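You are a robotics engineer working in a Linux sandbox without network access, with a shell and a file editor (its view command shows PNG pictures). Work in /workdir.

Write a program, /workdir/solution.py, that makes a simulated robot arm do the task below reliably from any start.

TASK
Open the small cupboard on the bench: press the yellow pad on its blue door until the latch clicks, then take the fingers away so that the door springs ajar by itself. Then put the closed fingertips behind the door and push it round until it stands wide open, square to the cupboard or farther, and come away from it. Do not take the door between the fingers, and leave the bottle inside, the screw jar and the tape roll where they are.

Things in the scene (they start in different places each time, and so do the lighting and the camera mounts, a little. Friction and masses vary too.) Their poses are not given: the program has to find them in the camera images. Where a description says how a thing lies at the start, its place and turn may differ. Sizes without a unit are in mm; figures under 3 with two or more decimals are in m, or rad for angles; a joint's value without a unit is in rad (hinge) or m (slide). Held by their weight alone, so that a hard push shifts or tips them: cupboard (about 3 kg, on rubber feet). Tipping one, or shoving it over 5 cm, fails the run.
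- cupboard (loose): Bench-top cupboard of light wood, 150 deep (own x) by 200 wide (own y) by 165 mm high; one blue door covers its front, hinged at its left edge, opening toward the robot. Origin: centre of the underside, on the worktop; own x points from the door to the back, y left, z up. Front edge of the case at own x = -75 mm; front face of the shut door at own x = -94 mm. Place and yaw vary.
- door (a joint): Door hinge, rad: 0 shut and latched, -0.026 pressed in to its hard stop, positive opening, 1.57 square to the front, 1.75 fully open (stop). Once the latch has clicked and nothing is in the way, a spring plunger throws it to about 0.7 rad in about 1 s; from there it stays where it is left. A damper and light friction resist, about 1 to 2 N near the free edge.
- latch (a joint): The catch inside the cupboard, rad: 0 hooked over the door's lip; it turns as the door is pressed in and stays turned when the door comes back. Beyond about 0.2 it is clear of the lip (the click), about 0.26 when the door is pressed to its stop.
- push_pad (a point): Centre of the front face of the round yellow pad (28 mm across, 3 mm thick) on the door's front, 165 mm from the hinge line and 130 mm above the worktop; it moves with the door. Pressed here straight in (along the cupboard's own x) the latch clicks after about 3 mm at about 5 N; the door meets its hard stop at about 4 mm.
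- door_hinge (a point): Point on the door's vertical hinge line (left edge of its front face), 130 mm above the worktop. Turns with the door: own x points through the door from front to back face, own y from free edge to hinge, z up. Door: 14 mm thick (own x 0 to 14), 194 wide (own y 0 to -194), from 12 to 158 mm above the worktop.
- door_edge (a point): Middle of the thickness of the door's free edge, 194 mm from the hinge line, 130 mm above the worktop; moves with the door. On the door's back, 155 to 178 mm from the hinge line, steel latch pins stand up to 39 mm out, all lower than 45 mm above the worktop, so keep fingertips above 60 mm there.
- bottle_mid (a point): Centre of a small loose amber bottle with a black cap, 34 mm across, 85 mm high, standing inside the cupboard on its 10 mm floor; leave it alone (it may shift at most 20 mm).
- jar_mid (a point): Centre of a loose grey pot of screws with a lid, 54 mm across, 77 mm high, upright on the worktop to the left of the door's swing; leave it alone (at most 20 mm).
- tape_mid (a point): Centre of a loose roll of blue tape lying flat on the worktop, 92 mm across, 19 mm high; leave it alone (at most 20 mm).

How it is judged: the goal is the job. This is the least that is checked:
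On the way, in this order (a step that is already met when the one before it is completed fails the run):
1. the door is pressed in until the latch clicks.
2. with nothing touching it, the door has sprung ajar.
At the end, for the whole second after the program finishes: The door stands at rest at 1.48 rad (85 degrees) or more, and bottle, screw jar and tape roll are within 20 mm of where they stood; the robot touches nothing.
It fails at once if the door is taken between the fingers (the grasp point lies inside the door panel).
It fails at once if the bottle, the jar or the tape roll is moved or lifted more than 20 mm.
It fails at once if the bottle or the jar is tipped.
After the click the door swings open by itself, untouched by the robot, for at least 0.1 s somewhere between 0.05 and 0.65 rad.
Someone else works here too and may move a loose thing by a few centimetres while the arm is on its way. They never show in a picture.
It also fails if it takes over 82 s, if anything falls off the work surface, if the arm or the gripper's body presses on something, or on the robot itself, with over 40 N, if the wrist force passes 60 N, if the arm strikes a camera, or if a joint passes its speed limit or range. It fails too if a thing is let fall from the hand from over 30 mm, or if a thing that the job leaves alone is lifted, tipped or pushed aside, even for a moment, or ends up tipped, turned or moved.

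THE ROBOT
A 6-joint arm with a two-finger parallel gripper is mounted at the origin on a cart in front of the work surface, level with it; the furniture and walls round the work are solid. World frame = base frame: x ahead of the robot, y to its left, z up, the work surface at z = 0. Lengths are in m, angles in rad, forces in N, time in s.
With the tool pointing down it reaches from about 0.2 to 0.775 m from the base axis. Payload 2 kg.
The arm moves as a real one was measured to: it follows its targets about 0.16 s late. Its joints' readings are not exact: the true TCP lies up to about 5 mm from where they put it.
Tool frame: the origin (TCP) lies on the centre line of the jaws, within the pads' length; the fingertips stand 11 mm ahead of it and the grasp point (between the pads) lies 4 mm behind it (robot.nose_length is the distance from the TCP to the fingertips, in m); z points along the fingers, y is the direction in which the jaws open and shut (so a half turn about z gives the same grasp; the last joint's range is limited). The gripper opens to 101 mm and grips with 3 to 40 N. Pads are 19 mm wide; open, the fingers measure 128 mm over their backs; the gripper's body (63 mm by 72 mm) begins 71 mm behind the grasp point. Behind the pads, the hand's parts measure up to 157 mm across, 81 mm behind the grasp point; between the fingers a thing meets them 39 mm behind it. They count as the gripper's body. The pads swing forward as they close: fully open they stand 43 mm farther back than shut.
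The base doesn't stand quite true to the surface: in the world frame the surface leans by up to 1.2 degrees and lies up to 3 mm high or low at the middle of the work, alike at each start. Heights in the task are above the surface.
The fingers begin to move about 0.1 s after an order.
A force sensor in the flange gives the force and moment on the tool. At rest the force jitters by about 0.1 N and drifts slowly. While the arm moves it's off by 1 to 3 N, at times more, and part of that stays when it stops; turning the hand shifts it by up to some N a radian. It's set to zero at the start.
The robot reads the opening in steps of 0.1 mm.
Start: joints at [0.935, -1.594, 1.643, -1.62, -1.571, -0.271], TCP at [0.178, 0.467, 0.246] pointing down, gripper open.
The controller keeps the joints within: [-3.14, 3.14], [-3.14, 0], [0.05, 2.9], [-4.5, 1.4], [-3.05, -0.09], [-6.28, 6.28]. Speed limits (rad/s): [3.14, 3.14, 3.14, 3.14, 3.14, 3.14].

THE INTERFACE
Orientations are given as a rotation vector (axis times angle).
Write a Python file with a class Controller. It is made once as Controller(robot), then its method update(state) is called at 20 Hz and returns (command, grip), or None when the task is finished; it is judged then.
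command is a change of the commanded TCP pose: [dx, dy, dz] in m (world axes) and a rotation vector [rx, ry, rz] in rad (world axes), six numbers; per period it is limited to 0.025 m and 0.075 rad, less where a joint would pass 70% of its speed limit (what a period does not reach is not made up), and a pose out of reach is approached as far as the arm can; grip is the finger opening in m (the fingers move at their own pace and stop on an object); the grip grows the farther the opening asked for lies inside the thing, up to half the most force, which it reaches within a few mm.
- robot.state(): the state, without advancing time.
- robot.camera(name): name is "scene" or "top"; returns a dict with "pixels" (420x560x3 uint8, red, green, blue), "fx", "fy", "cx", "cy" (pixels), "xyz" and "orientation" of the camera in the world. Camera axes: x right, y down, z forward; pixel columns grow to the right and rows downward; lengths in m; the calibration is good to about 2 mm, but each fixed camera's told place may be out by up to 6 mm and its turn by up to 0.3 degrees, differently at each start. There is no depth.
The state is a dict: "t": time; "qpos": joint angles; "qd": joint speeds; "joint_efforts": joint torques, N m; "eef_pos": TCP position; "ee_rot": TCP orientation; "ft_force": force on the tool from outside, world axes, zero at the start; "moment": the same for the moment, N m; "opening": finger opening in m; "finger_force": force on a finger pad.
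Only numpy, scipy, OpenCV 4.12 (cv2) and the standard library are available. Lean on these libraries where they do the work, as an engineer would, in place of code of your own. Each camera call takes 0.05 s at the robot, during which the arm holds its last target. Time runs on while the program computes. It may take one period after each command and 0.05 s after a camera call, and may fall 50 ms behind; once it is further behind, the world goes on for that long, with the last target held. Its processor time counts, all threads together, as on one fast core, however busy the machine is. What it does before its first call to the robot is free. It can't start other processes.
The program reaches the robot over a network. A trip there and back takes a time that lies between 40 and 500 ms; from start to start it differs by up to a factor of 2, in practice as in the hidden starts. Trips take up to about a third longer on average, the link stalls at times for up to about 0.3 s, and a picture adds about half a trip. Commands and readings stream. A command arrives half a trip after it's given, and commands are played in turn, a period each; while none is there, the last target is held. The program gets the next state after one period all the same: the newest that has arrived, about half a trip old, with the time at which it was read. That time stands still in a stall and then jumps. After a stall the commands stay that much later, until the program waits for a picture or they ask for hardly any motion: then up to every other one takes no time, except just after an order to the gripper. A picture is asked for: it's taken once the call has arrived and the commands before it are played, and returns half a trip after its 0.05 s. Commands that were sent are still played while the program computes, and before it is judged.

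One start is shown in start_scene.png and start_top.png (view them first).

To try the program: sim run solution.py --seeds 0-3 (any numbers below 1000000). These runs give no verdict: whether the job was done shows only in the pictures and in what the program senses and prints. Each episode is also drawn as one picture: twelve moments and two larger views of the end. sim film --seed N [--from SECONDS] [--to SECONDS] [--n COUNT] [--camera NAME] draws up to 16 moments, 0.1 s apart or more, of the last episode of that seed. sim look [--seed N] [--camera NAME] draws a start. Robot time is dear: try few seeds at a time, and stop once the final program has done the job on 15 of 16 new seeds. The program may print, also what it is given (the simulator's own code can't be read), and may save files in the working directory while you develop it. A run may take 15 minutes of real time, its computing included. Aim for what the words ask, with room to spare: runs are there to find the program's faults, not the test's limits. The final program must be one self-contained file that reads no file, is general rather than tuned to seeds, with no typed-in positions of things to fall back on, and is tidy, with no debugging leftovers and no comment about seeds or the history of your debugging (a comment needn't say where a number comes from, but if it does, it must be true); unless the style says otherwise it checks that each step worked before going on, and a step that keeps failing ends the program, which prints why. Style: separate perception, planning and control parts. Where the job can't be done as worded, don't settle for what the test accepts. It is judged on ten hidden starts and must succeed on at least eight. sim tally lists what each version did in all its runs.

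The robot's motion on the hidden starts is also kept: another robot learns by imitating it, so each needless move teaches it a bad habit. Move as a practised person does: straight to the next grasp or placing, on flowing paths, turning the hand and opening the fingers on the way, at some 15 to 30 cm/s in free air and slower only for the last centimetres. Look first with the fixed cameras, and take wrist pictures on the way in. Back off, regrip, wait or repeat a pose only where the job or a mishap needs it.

View /workdir/start_scene.png

View /workdir/start_top.png

```bash
cd /workdir; ls -la; sim --help; sim run --help; sim look --help; nproc; python3 -V
```

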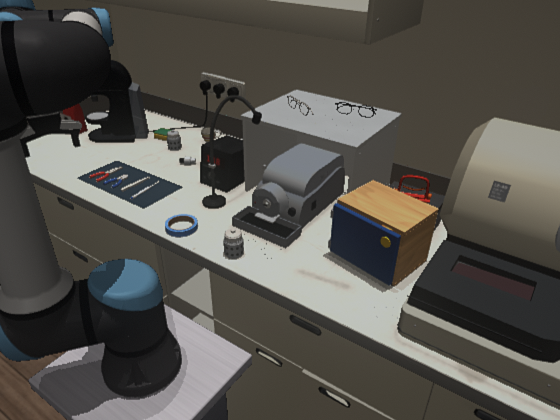

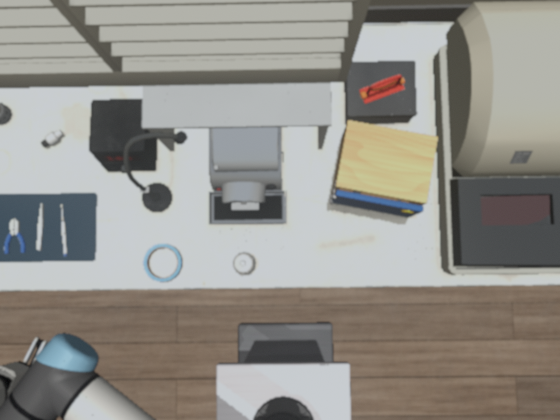

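```text
total 528
drwxr-xr-x  3 agent agent   4096 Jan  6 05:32 .
drwxr-xr-x 23 root  root    4096 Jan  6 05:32 ..
drwxr-xr-x  2 agent agent   4096 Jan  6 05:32 pics
-rw-r--r--  1 agent agent 291384 Jan  1  1970 start_scene.png
-rw-r--r--  1 agent agent 230732 Jan  1  1970 start_top.png
usage: sim [-h] {run,look,film,tally} ...

positional arguments:
  {run,look,film,tally}

options:
  -h, --help            show this help message and exit
usage: sim run [-h] [--seeds SEEDS] [--film] program

positional arguments:
  program

options:
  -h, --help     show this help message and exit
  --seeds SEEDS
  --film
usage: sim look [-h] [--seed SEED] [--camera CAMERA]

options:
  -h, --help       show this help message and exit
  --seed SEED
  --camera CAMERA
4
Python 3.13.15
```

```bash
cd /workdir; mkdir -p data; cat > probe.py <<'E'
import numpy as np, pickle, time, os
class Controller:
    def __init__(s, robot):
        s.r=robot
        st=robot.state(); print(st, robot.nose_length, [a for a in dir(robot) if a[0]!='_'])
        d={}
        for n in ('scene','top'):
            d[n]=robot.camera(n); print(n,{k:v for k,v in d[n].items() if k!='pixels'}, robot.state()['t'])
        d['st']=st
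        k=len(os.listdir('data'))
        pickle.dump(d,open('data/p%d.pkl'%int(time.time()*1000),'wb'))
    def update(s,st):
        print(st['t'])
        return None
E
time sim run probe.py --seeds 0-3; ls data pics; sim look --seed 5; sim tally
```

```text
seed 0: ran (2.48 s)
  peaks (forces smoothed over 0.04 s; joint_speed as a share of its limit): {'wrist_N': 0.02, 'joint_speed': 0.0}
  printed:
    {'t': 0.0, 'qpos': array([ 0.934704, -1.5939  ,  1.6434  , -1.6203  , -1.5708  , -0.271308]), 'qd': array([ 0.0013676 , -0.00106079, -0.00300464, -0.00087875, -0.00262978,
            0.00017471]), 'joint_efforts': array([ 1.44781736e-01, -2.12899288e+01, -2.25152311e+01, -2.40337156e+00,
            1.27786572e-02,  3.00578346e-03]), 'eef_pos': array([0.17836697, 0.46709586, 0.24599387]), 'ee_rot': array([2.58752245e+00, 1.78166149e+00, 7.33428906e-06]), 'ft_force': array([0., 0., 0.]), 'moment': array([-4.90963334e-05, -6.90801096e-04,  4.17872767e-04]), 'finger_force': 0.0, 'opening': 0.100793} 0.011 ['PlanningError', 'camera', 'nose_length', 'state']
    scene {'fx': 460.3679213198142, 'fy': 460.3679213198142, 'cx': 283.43543636334346, 'cy': 209.29789297012607, 'xyz': array([-0.34168   , -0.58346795,  0.7404049 ]), 'orientation': array([-1.9161359 ,  1.05922947, -0.55591401])} 0.425
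    top {'fx': 577.5026609043829, 'fy': 577.5026609043829, 'cx': 278.18131955601604, 'cy': 206.03500028975972, 'xyz': array([0.37924618, 0.01331596, 1.40998113]), 'orientation': array([-2.17150879,  2.16493478, -0.12667797])} 1.0
    1.0
seed 1: ran (2.2 s)
  peaks (forces smoothed over 0.04 s; joint_speed as a share of its limit): {'wrist_N': 0.02, 'joint_speed': 0.0}
  printed:
    {'t': 0.0, 'qpos': array([ 0.934704, -1.5939  ,  1.6434  , -1.6203  , -1.5708  , -0.271296]), 'qd': array([-0.00071263,  0.00040563, -0.00256096,  0.00024803,  0.00315885,
            0.00279948]), 'joint_efforts': array([ 1.46406554e-01, -2.12997540e+01, -2.25115227e+01, -2.40225884e+00,
            2.10583660e-02,  6.98614219e-03]), 'eef_pos': array([0.17836697, 0.46709586, 0.24599387]), 'ee_rot': array([2.58753314e+00, 1.78164597e+00, 7.33431052e-06]), 'ft_force': array([0., 0., 0.]), 'moment': array([0.00800678, 0.00533754, 0.00301704]), 'finger_force': 0.0, 'opening': 0.100793} 0.011 ['PlanningError', 'camera', 'nose_length', 'state']
    scene {'fx': 460.3679213198142, 'fy': 460.3679213198142, 'cx': 283.43543636334346, 'cy': 209.29789297012607, 'xyz': array([-0.32552292, -0.56506895,  0.7430613 ]), 'orientation': array([-1.92814054,  1.03360265, -0.57604713])} 0.3167
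    top {'fx': 577.5026609043829, 'fy': 577.5026609043829, 'cx': 278.18131955601604, 'cy': 206.03500028975972, 'xyz': array([0.37904588, 0.00260165, 1.40555322]), 'orientation': array([-2.16240798,  2.20359246, -0.10520388])} 0.775
    0.775
seed 2: ran (2.57 s)
  peaks (forces smoothed over 0.04 s; joint_speed as a share of its limit): {'wrist_N': 0.02, 'joint_speed': 0.0}
  printed:
    {'t': 0.0, 'qpos': array([ 0.934704, -1.5939  ,  1.6434  , -1.6203  , -1.5708  , -0.271296]), 'qd': array([-0.00108776, -0.00147253,  0.00192079,  0.00145858,  0.00170124,
           -0.00203722]), 'joint_efforts': array([ 1.44808653e-01, -2.13063587e+01, -2.25155239e+01, -2.40352093e+00,
            1.34585323e-02, -5.38853997e-03]), 'eef_pos': array([0.17836697, 0.46709586, 0.24599387]), 'ee_rot': array([2.58753314e+00, 1.78164597e+00, 7.33431052e-06]), 'ft_force': array([0., 0., 0.]), 'moment': array([-0.00012291,  0.00116321,  0.00087717]), 'finger_force': 0.0, 'opening': 0.100793} 0.011 ['PlanningError', 'camera', 'nose_length', 'state']
    scene {'fx': 460.3679213198142, 'fy': 460.3679213198142, 'cx': 283.43543636334346, 'cy': 209.29789297012607, 'xyz': array([-0.34639015, -0.58372226,  0.74897385]), 'orientation': array([-1.93921873,  1.03285758, -0.5773368 ])} 0.4333
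    top {'fx': 577.5026609043829, 'fy': 577.5026609043829, 'cx': 278.18131955601604, 'cy': 206.03500028975972, 'xyz': array([ 0.36516584, -0.00476936,  1.43438912]), 'orientation': array([-2.13502984,  2.19862426, -0.11652925])} 1.0667
    1.0667
seed 3: ran (2.42 s)
  peaks (forces smoothed over 0.04 s; joint_speed as a share of its limit): {'wrist_N': 0.02, 'joint_speed': 0.0}
  printed:
    {'t': 0.0, 'qpos': array([ 0.934704, -1.5939  ,  1.6434  , -1.6203  , -1.5708  , -0.271296]), 'qd': array([-0.00158316,  0.00137835,  0.00033704,  0.00205739, -0.00071577,
           -0.0013308 ]), 'joint_efforts': array([ 1.38537518e-01, -2.13174551e+01, -2.25172119e+01, -2.39511486e+00,
            1.69942539e-02, -1.06579430e-03]), 'eef_pos': array([0.17836697, 0.46709586, 0.24599387]), 'ee_rot': array([2.58753314e+00, 1.78164597e+00, 7.33431052e-06]), 'ft_force': array([0., 0., 0.]), 'moment': array([-0.00630329,  0.00098727,  0.00480516]), 'finger_force': 0.0, 'opening': 0.100793} 0.011 ['PlanningError', 'camera', 'nose_length', 'state']
    scene {'fx': 460.3679213198142, 'fy': 460.3679213198142, 'cx': 283.43543636334346, 'cy': 209.29789297012607, 'xyz': array([-0.33685959, -0.57202346,  0.75322592]), 'orientation': array([-1.95585255,  0.98954153, -0.58454716])} 0.3833
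    top {'fx': 577.5026609043829, 'fy': 577.5026609043829, 'cx': 278.18131955601604, 'cy': 206.03500028975972, 'xyz': array([ 0.38044271, -0.00522232,  1.42938876]), 'orientation': array([-2.1613817 ,  2.18835166, -0.10329404])} 0.9417
    0.9417
4 run
data:
p1799213544396.pkl
p1799213544480.pkl
p1799213544616.pkl
p1799213544660.pkl

pics:
picture: /workdir/pics/look_1.png
version 1, probe.py: 4 runs, on seeds 0-3; peak wrist force 0 N, highest fall 0 mm, largest shift of a thing to be left alone 0 mm
The program as it stands hasn't run.

real	0m5.994s
user	0m0.023s
sys	0m0.000s
```

```bash
cd /workdir; sim run probe.py --seeds 4-11 >/dev/null; cat > mont.py <<'E'
import pickle,glob,cv2,numpy as np
D=[pickle.load(open(f,'rb')) for f in sorted(glob.glob('data/p*.pkl'))]
for n in ('scene','top'):
    ims=[d[n]['pixels'][:,:,::-1] for d in D]
    cv2.imwrite(f'm_{n}.png',np.vstack([np.hstack(ims[i:i+3]) for i in range(0,12,3)]))
E
python3 mont.py; ls pics
```

View /workdir/m_scene.png

View /workdir/m_top.png

```text
look_1.png
```

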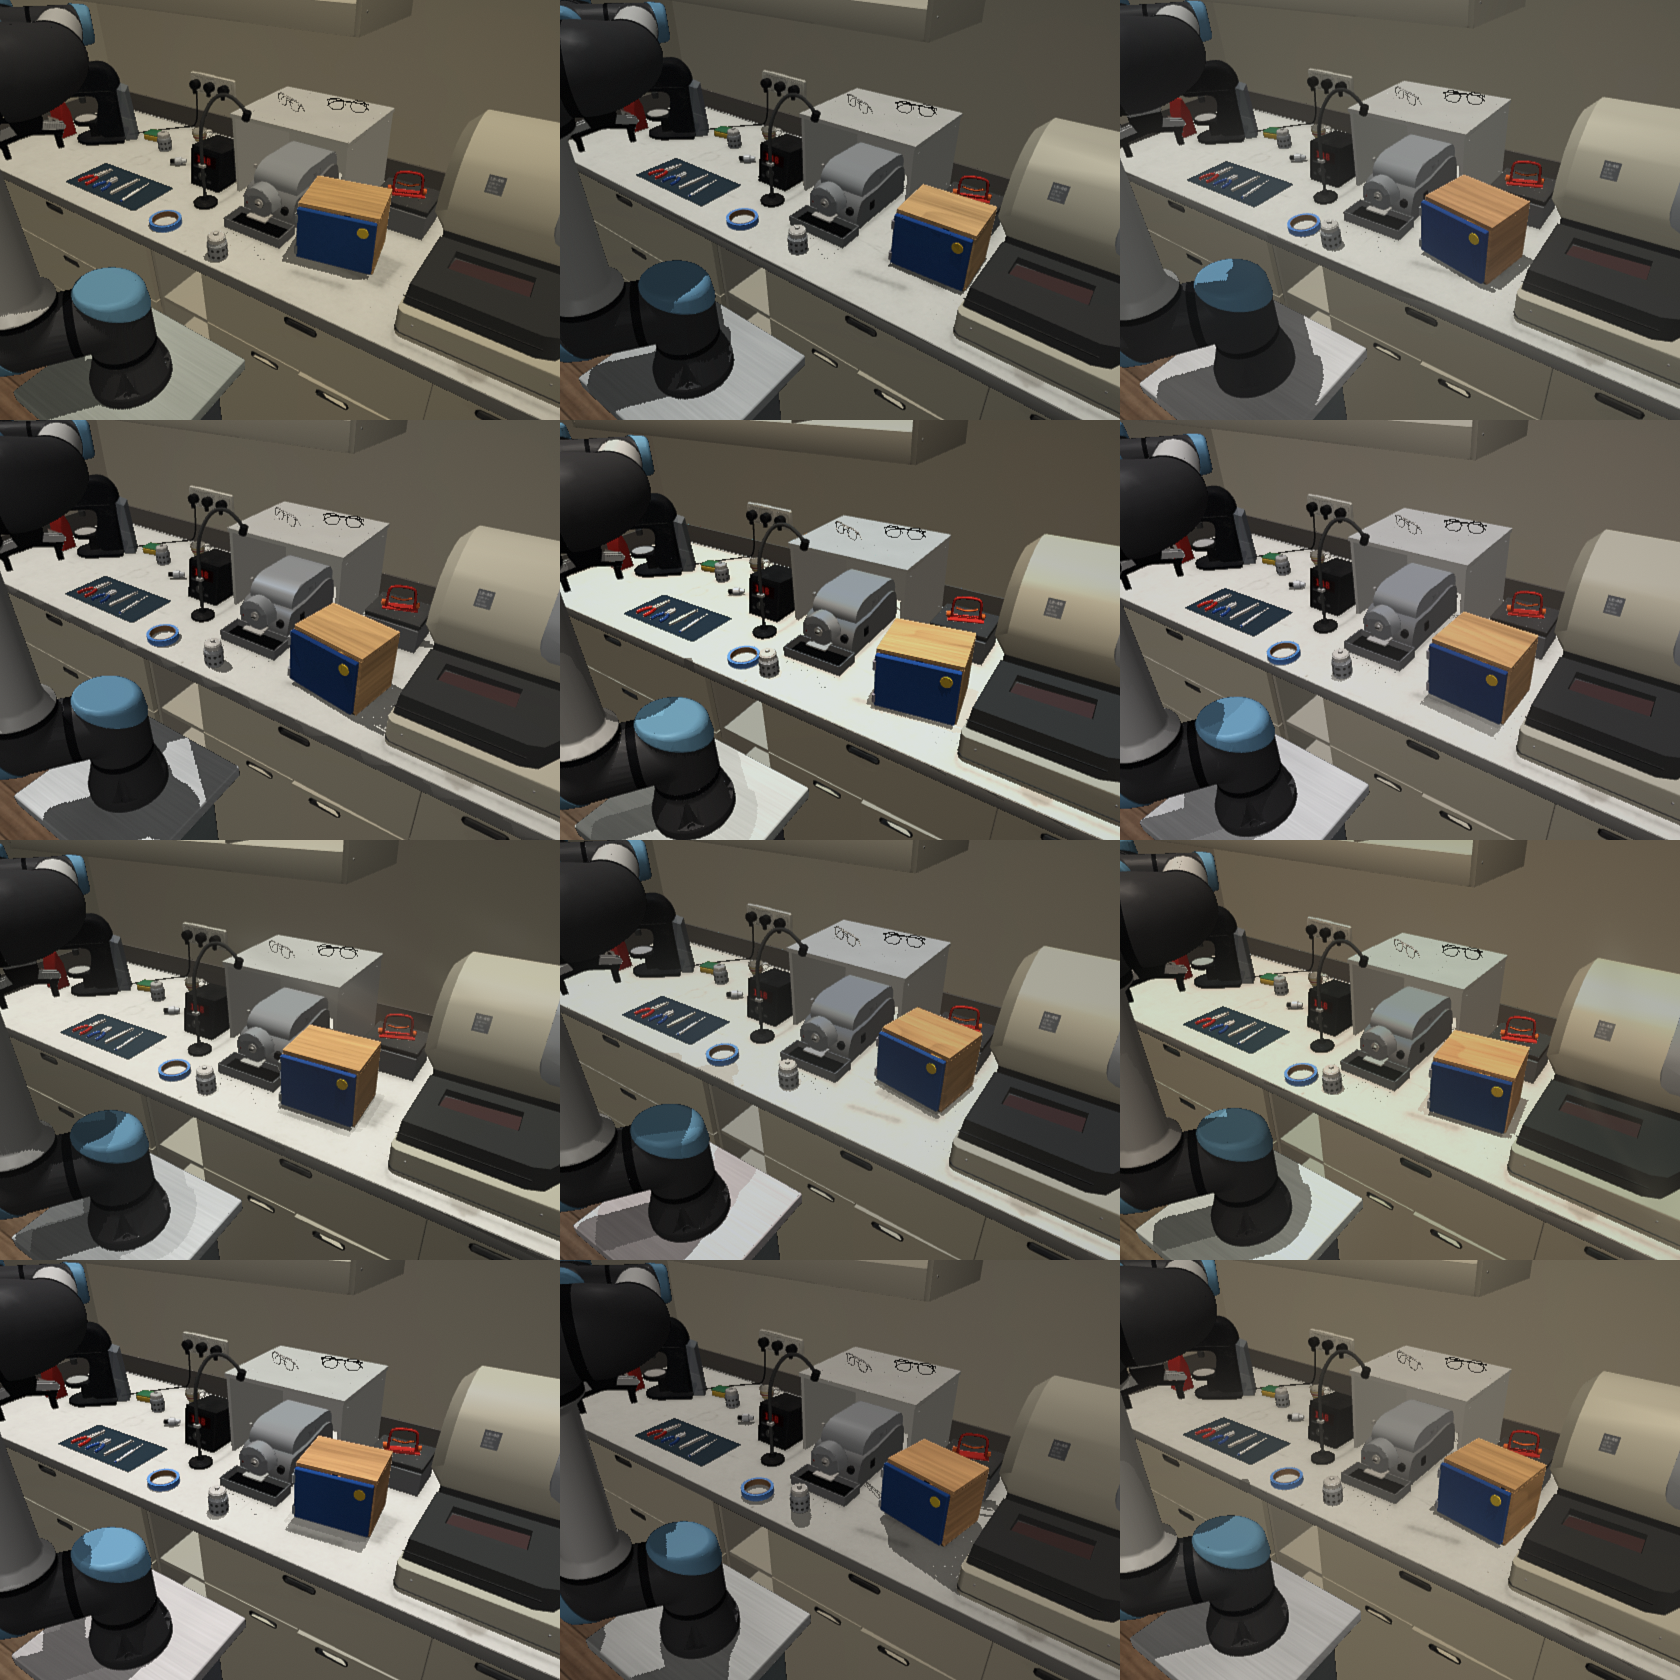

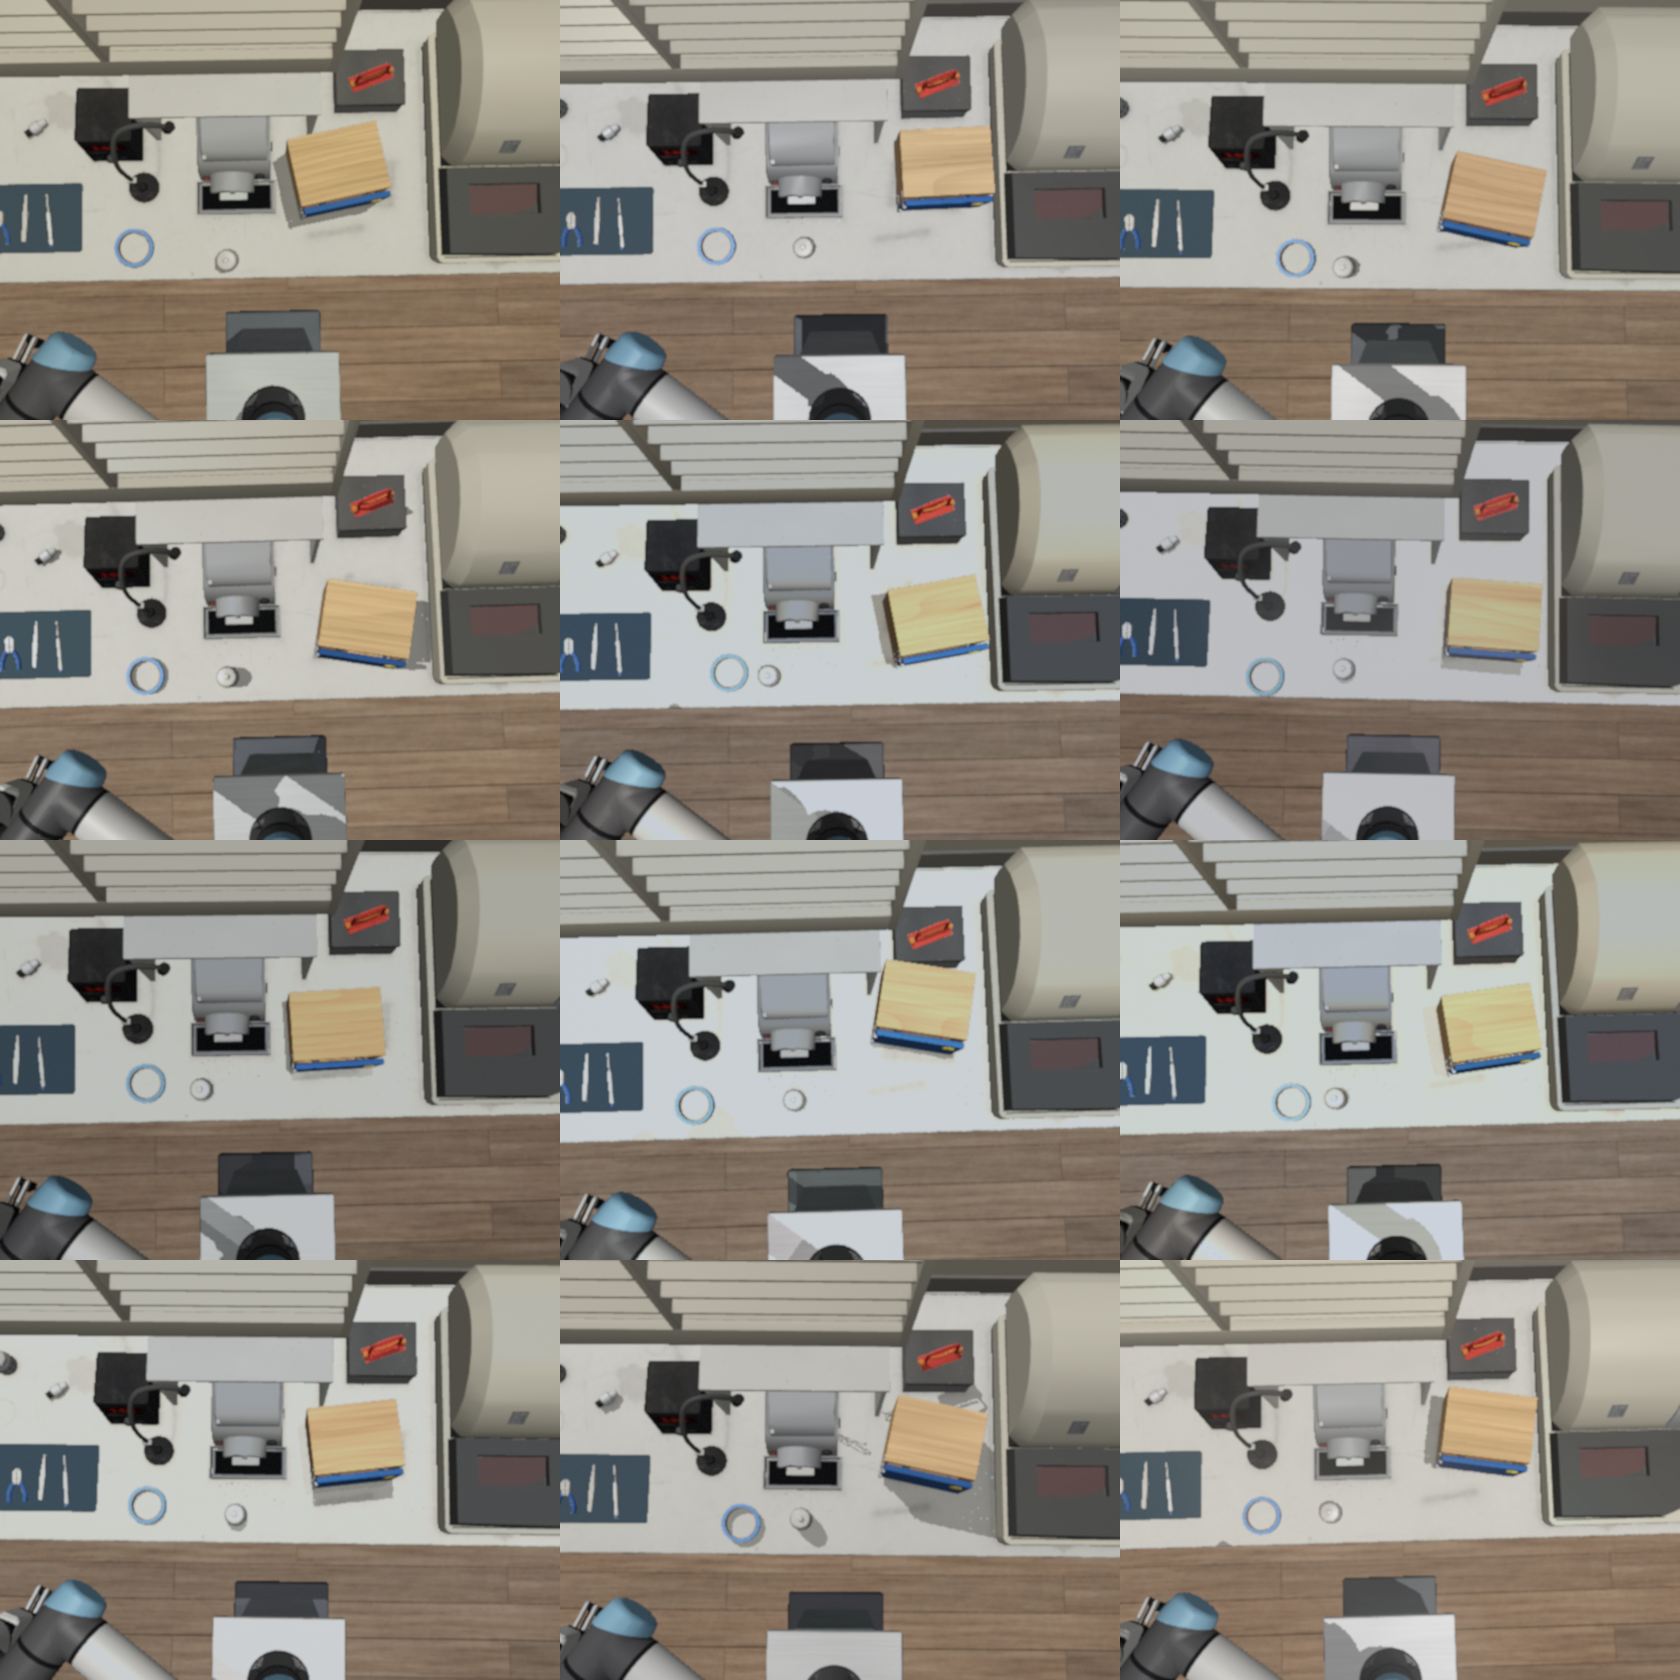

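```bash
cd /workdir; cat > z.py <<'E'
import pickle,glob,cv2,numpy as np
from scipy.spatial.transform import Rotation as R
D=[pickle.load(open(f,'rb')) for f in sorted(glob.glob('data/p*.pkl'))]
rows=[]
for i in (0,4,10):
    d=D[i]
    a=d['scene']['pixels'][160:320,280:440,::-1]; b=d['top']['pixels'][100:260,270:450,::-1]
    rows.append(np.hstack([cv2.resize(x,None,fx=4,fy=4,interpolation=cv2.INTER_NEAREST) for x in (a,b)]))
cv2.imwrite('z.png',np.vstack(rows))
def ray(c,u,v): return R.from_rotvec(c['orientation']).apply([(u-c['cx'])/c['fx'],(v-c['cy'])/c['fy'],1])
def tri(d,s,t):
    A=0;b=0
    for c,p in ((d['scene'],s),(d['top'],t)):
        r=ray(c,*p);r/=np.linalg.norm(r);M=np.eye(3)-np.outer(r,r);A=A+M;b=b+M@c['xyz']
    return np.linalg.solve(A,b).round(3)
def pl(c,u,v,z): r=ray(c,u,v);return (c['xyz']+r*(z-c['xyz'][2])/r[2]).round(3)
d=D[0]
print('pad',tri(d,(363,233),(372,203)))
print('machine front-left',tri(d,(403,308),(443,255)), 'back', tri(d,(441,232),(440,168)),'hood',tri(d,(487,111),(470,3)))
print('lamp tip',tri(d,(246,115),(168,127)),'lamp base',tri(d,(205,201),(144,187)))
print('jar',tri(d,(216,232),(226,260)),'tape',tri(d,(165,219),(134,247)))
print('tray',tri(d,(265,243),(272,212)),'microtome',tri(d,(312,168),(268,165)))
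print('bench edge',pl(d['top'],300,278,0))
print('box',tri(d,(361,135),(315,115)))
print('wall cab',tri(d,(358,36),(333,70)))
E
python3 z.py
```

View /workdir/z.png

```text
pad [ 0.496 -0.231  0.132]
machine front-left [ 0.374 -0.391  0.083] back [ 0.569 -0.383  0.15 ] hood [ 0.85  -0.383  0.35 ]
lamp tip [0.637 0.2   0.284] lamp base [0.553 0.308 0.01 ]
jar [0.374 0.105 0.077] tape [0.408 0.331 0.015]
tray [0.477 0.009 0.02 ] microtome [ 0.585 -0.017  0.201]
bench edge [ 0.323 -0.064  0.   ]
box [ 0.668 -0.111  0.283]
wall cab [ 0.67  -0.103  0.522]
```

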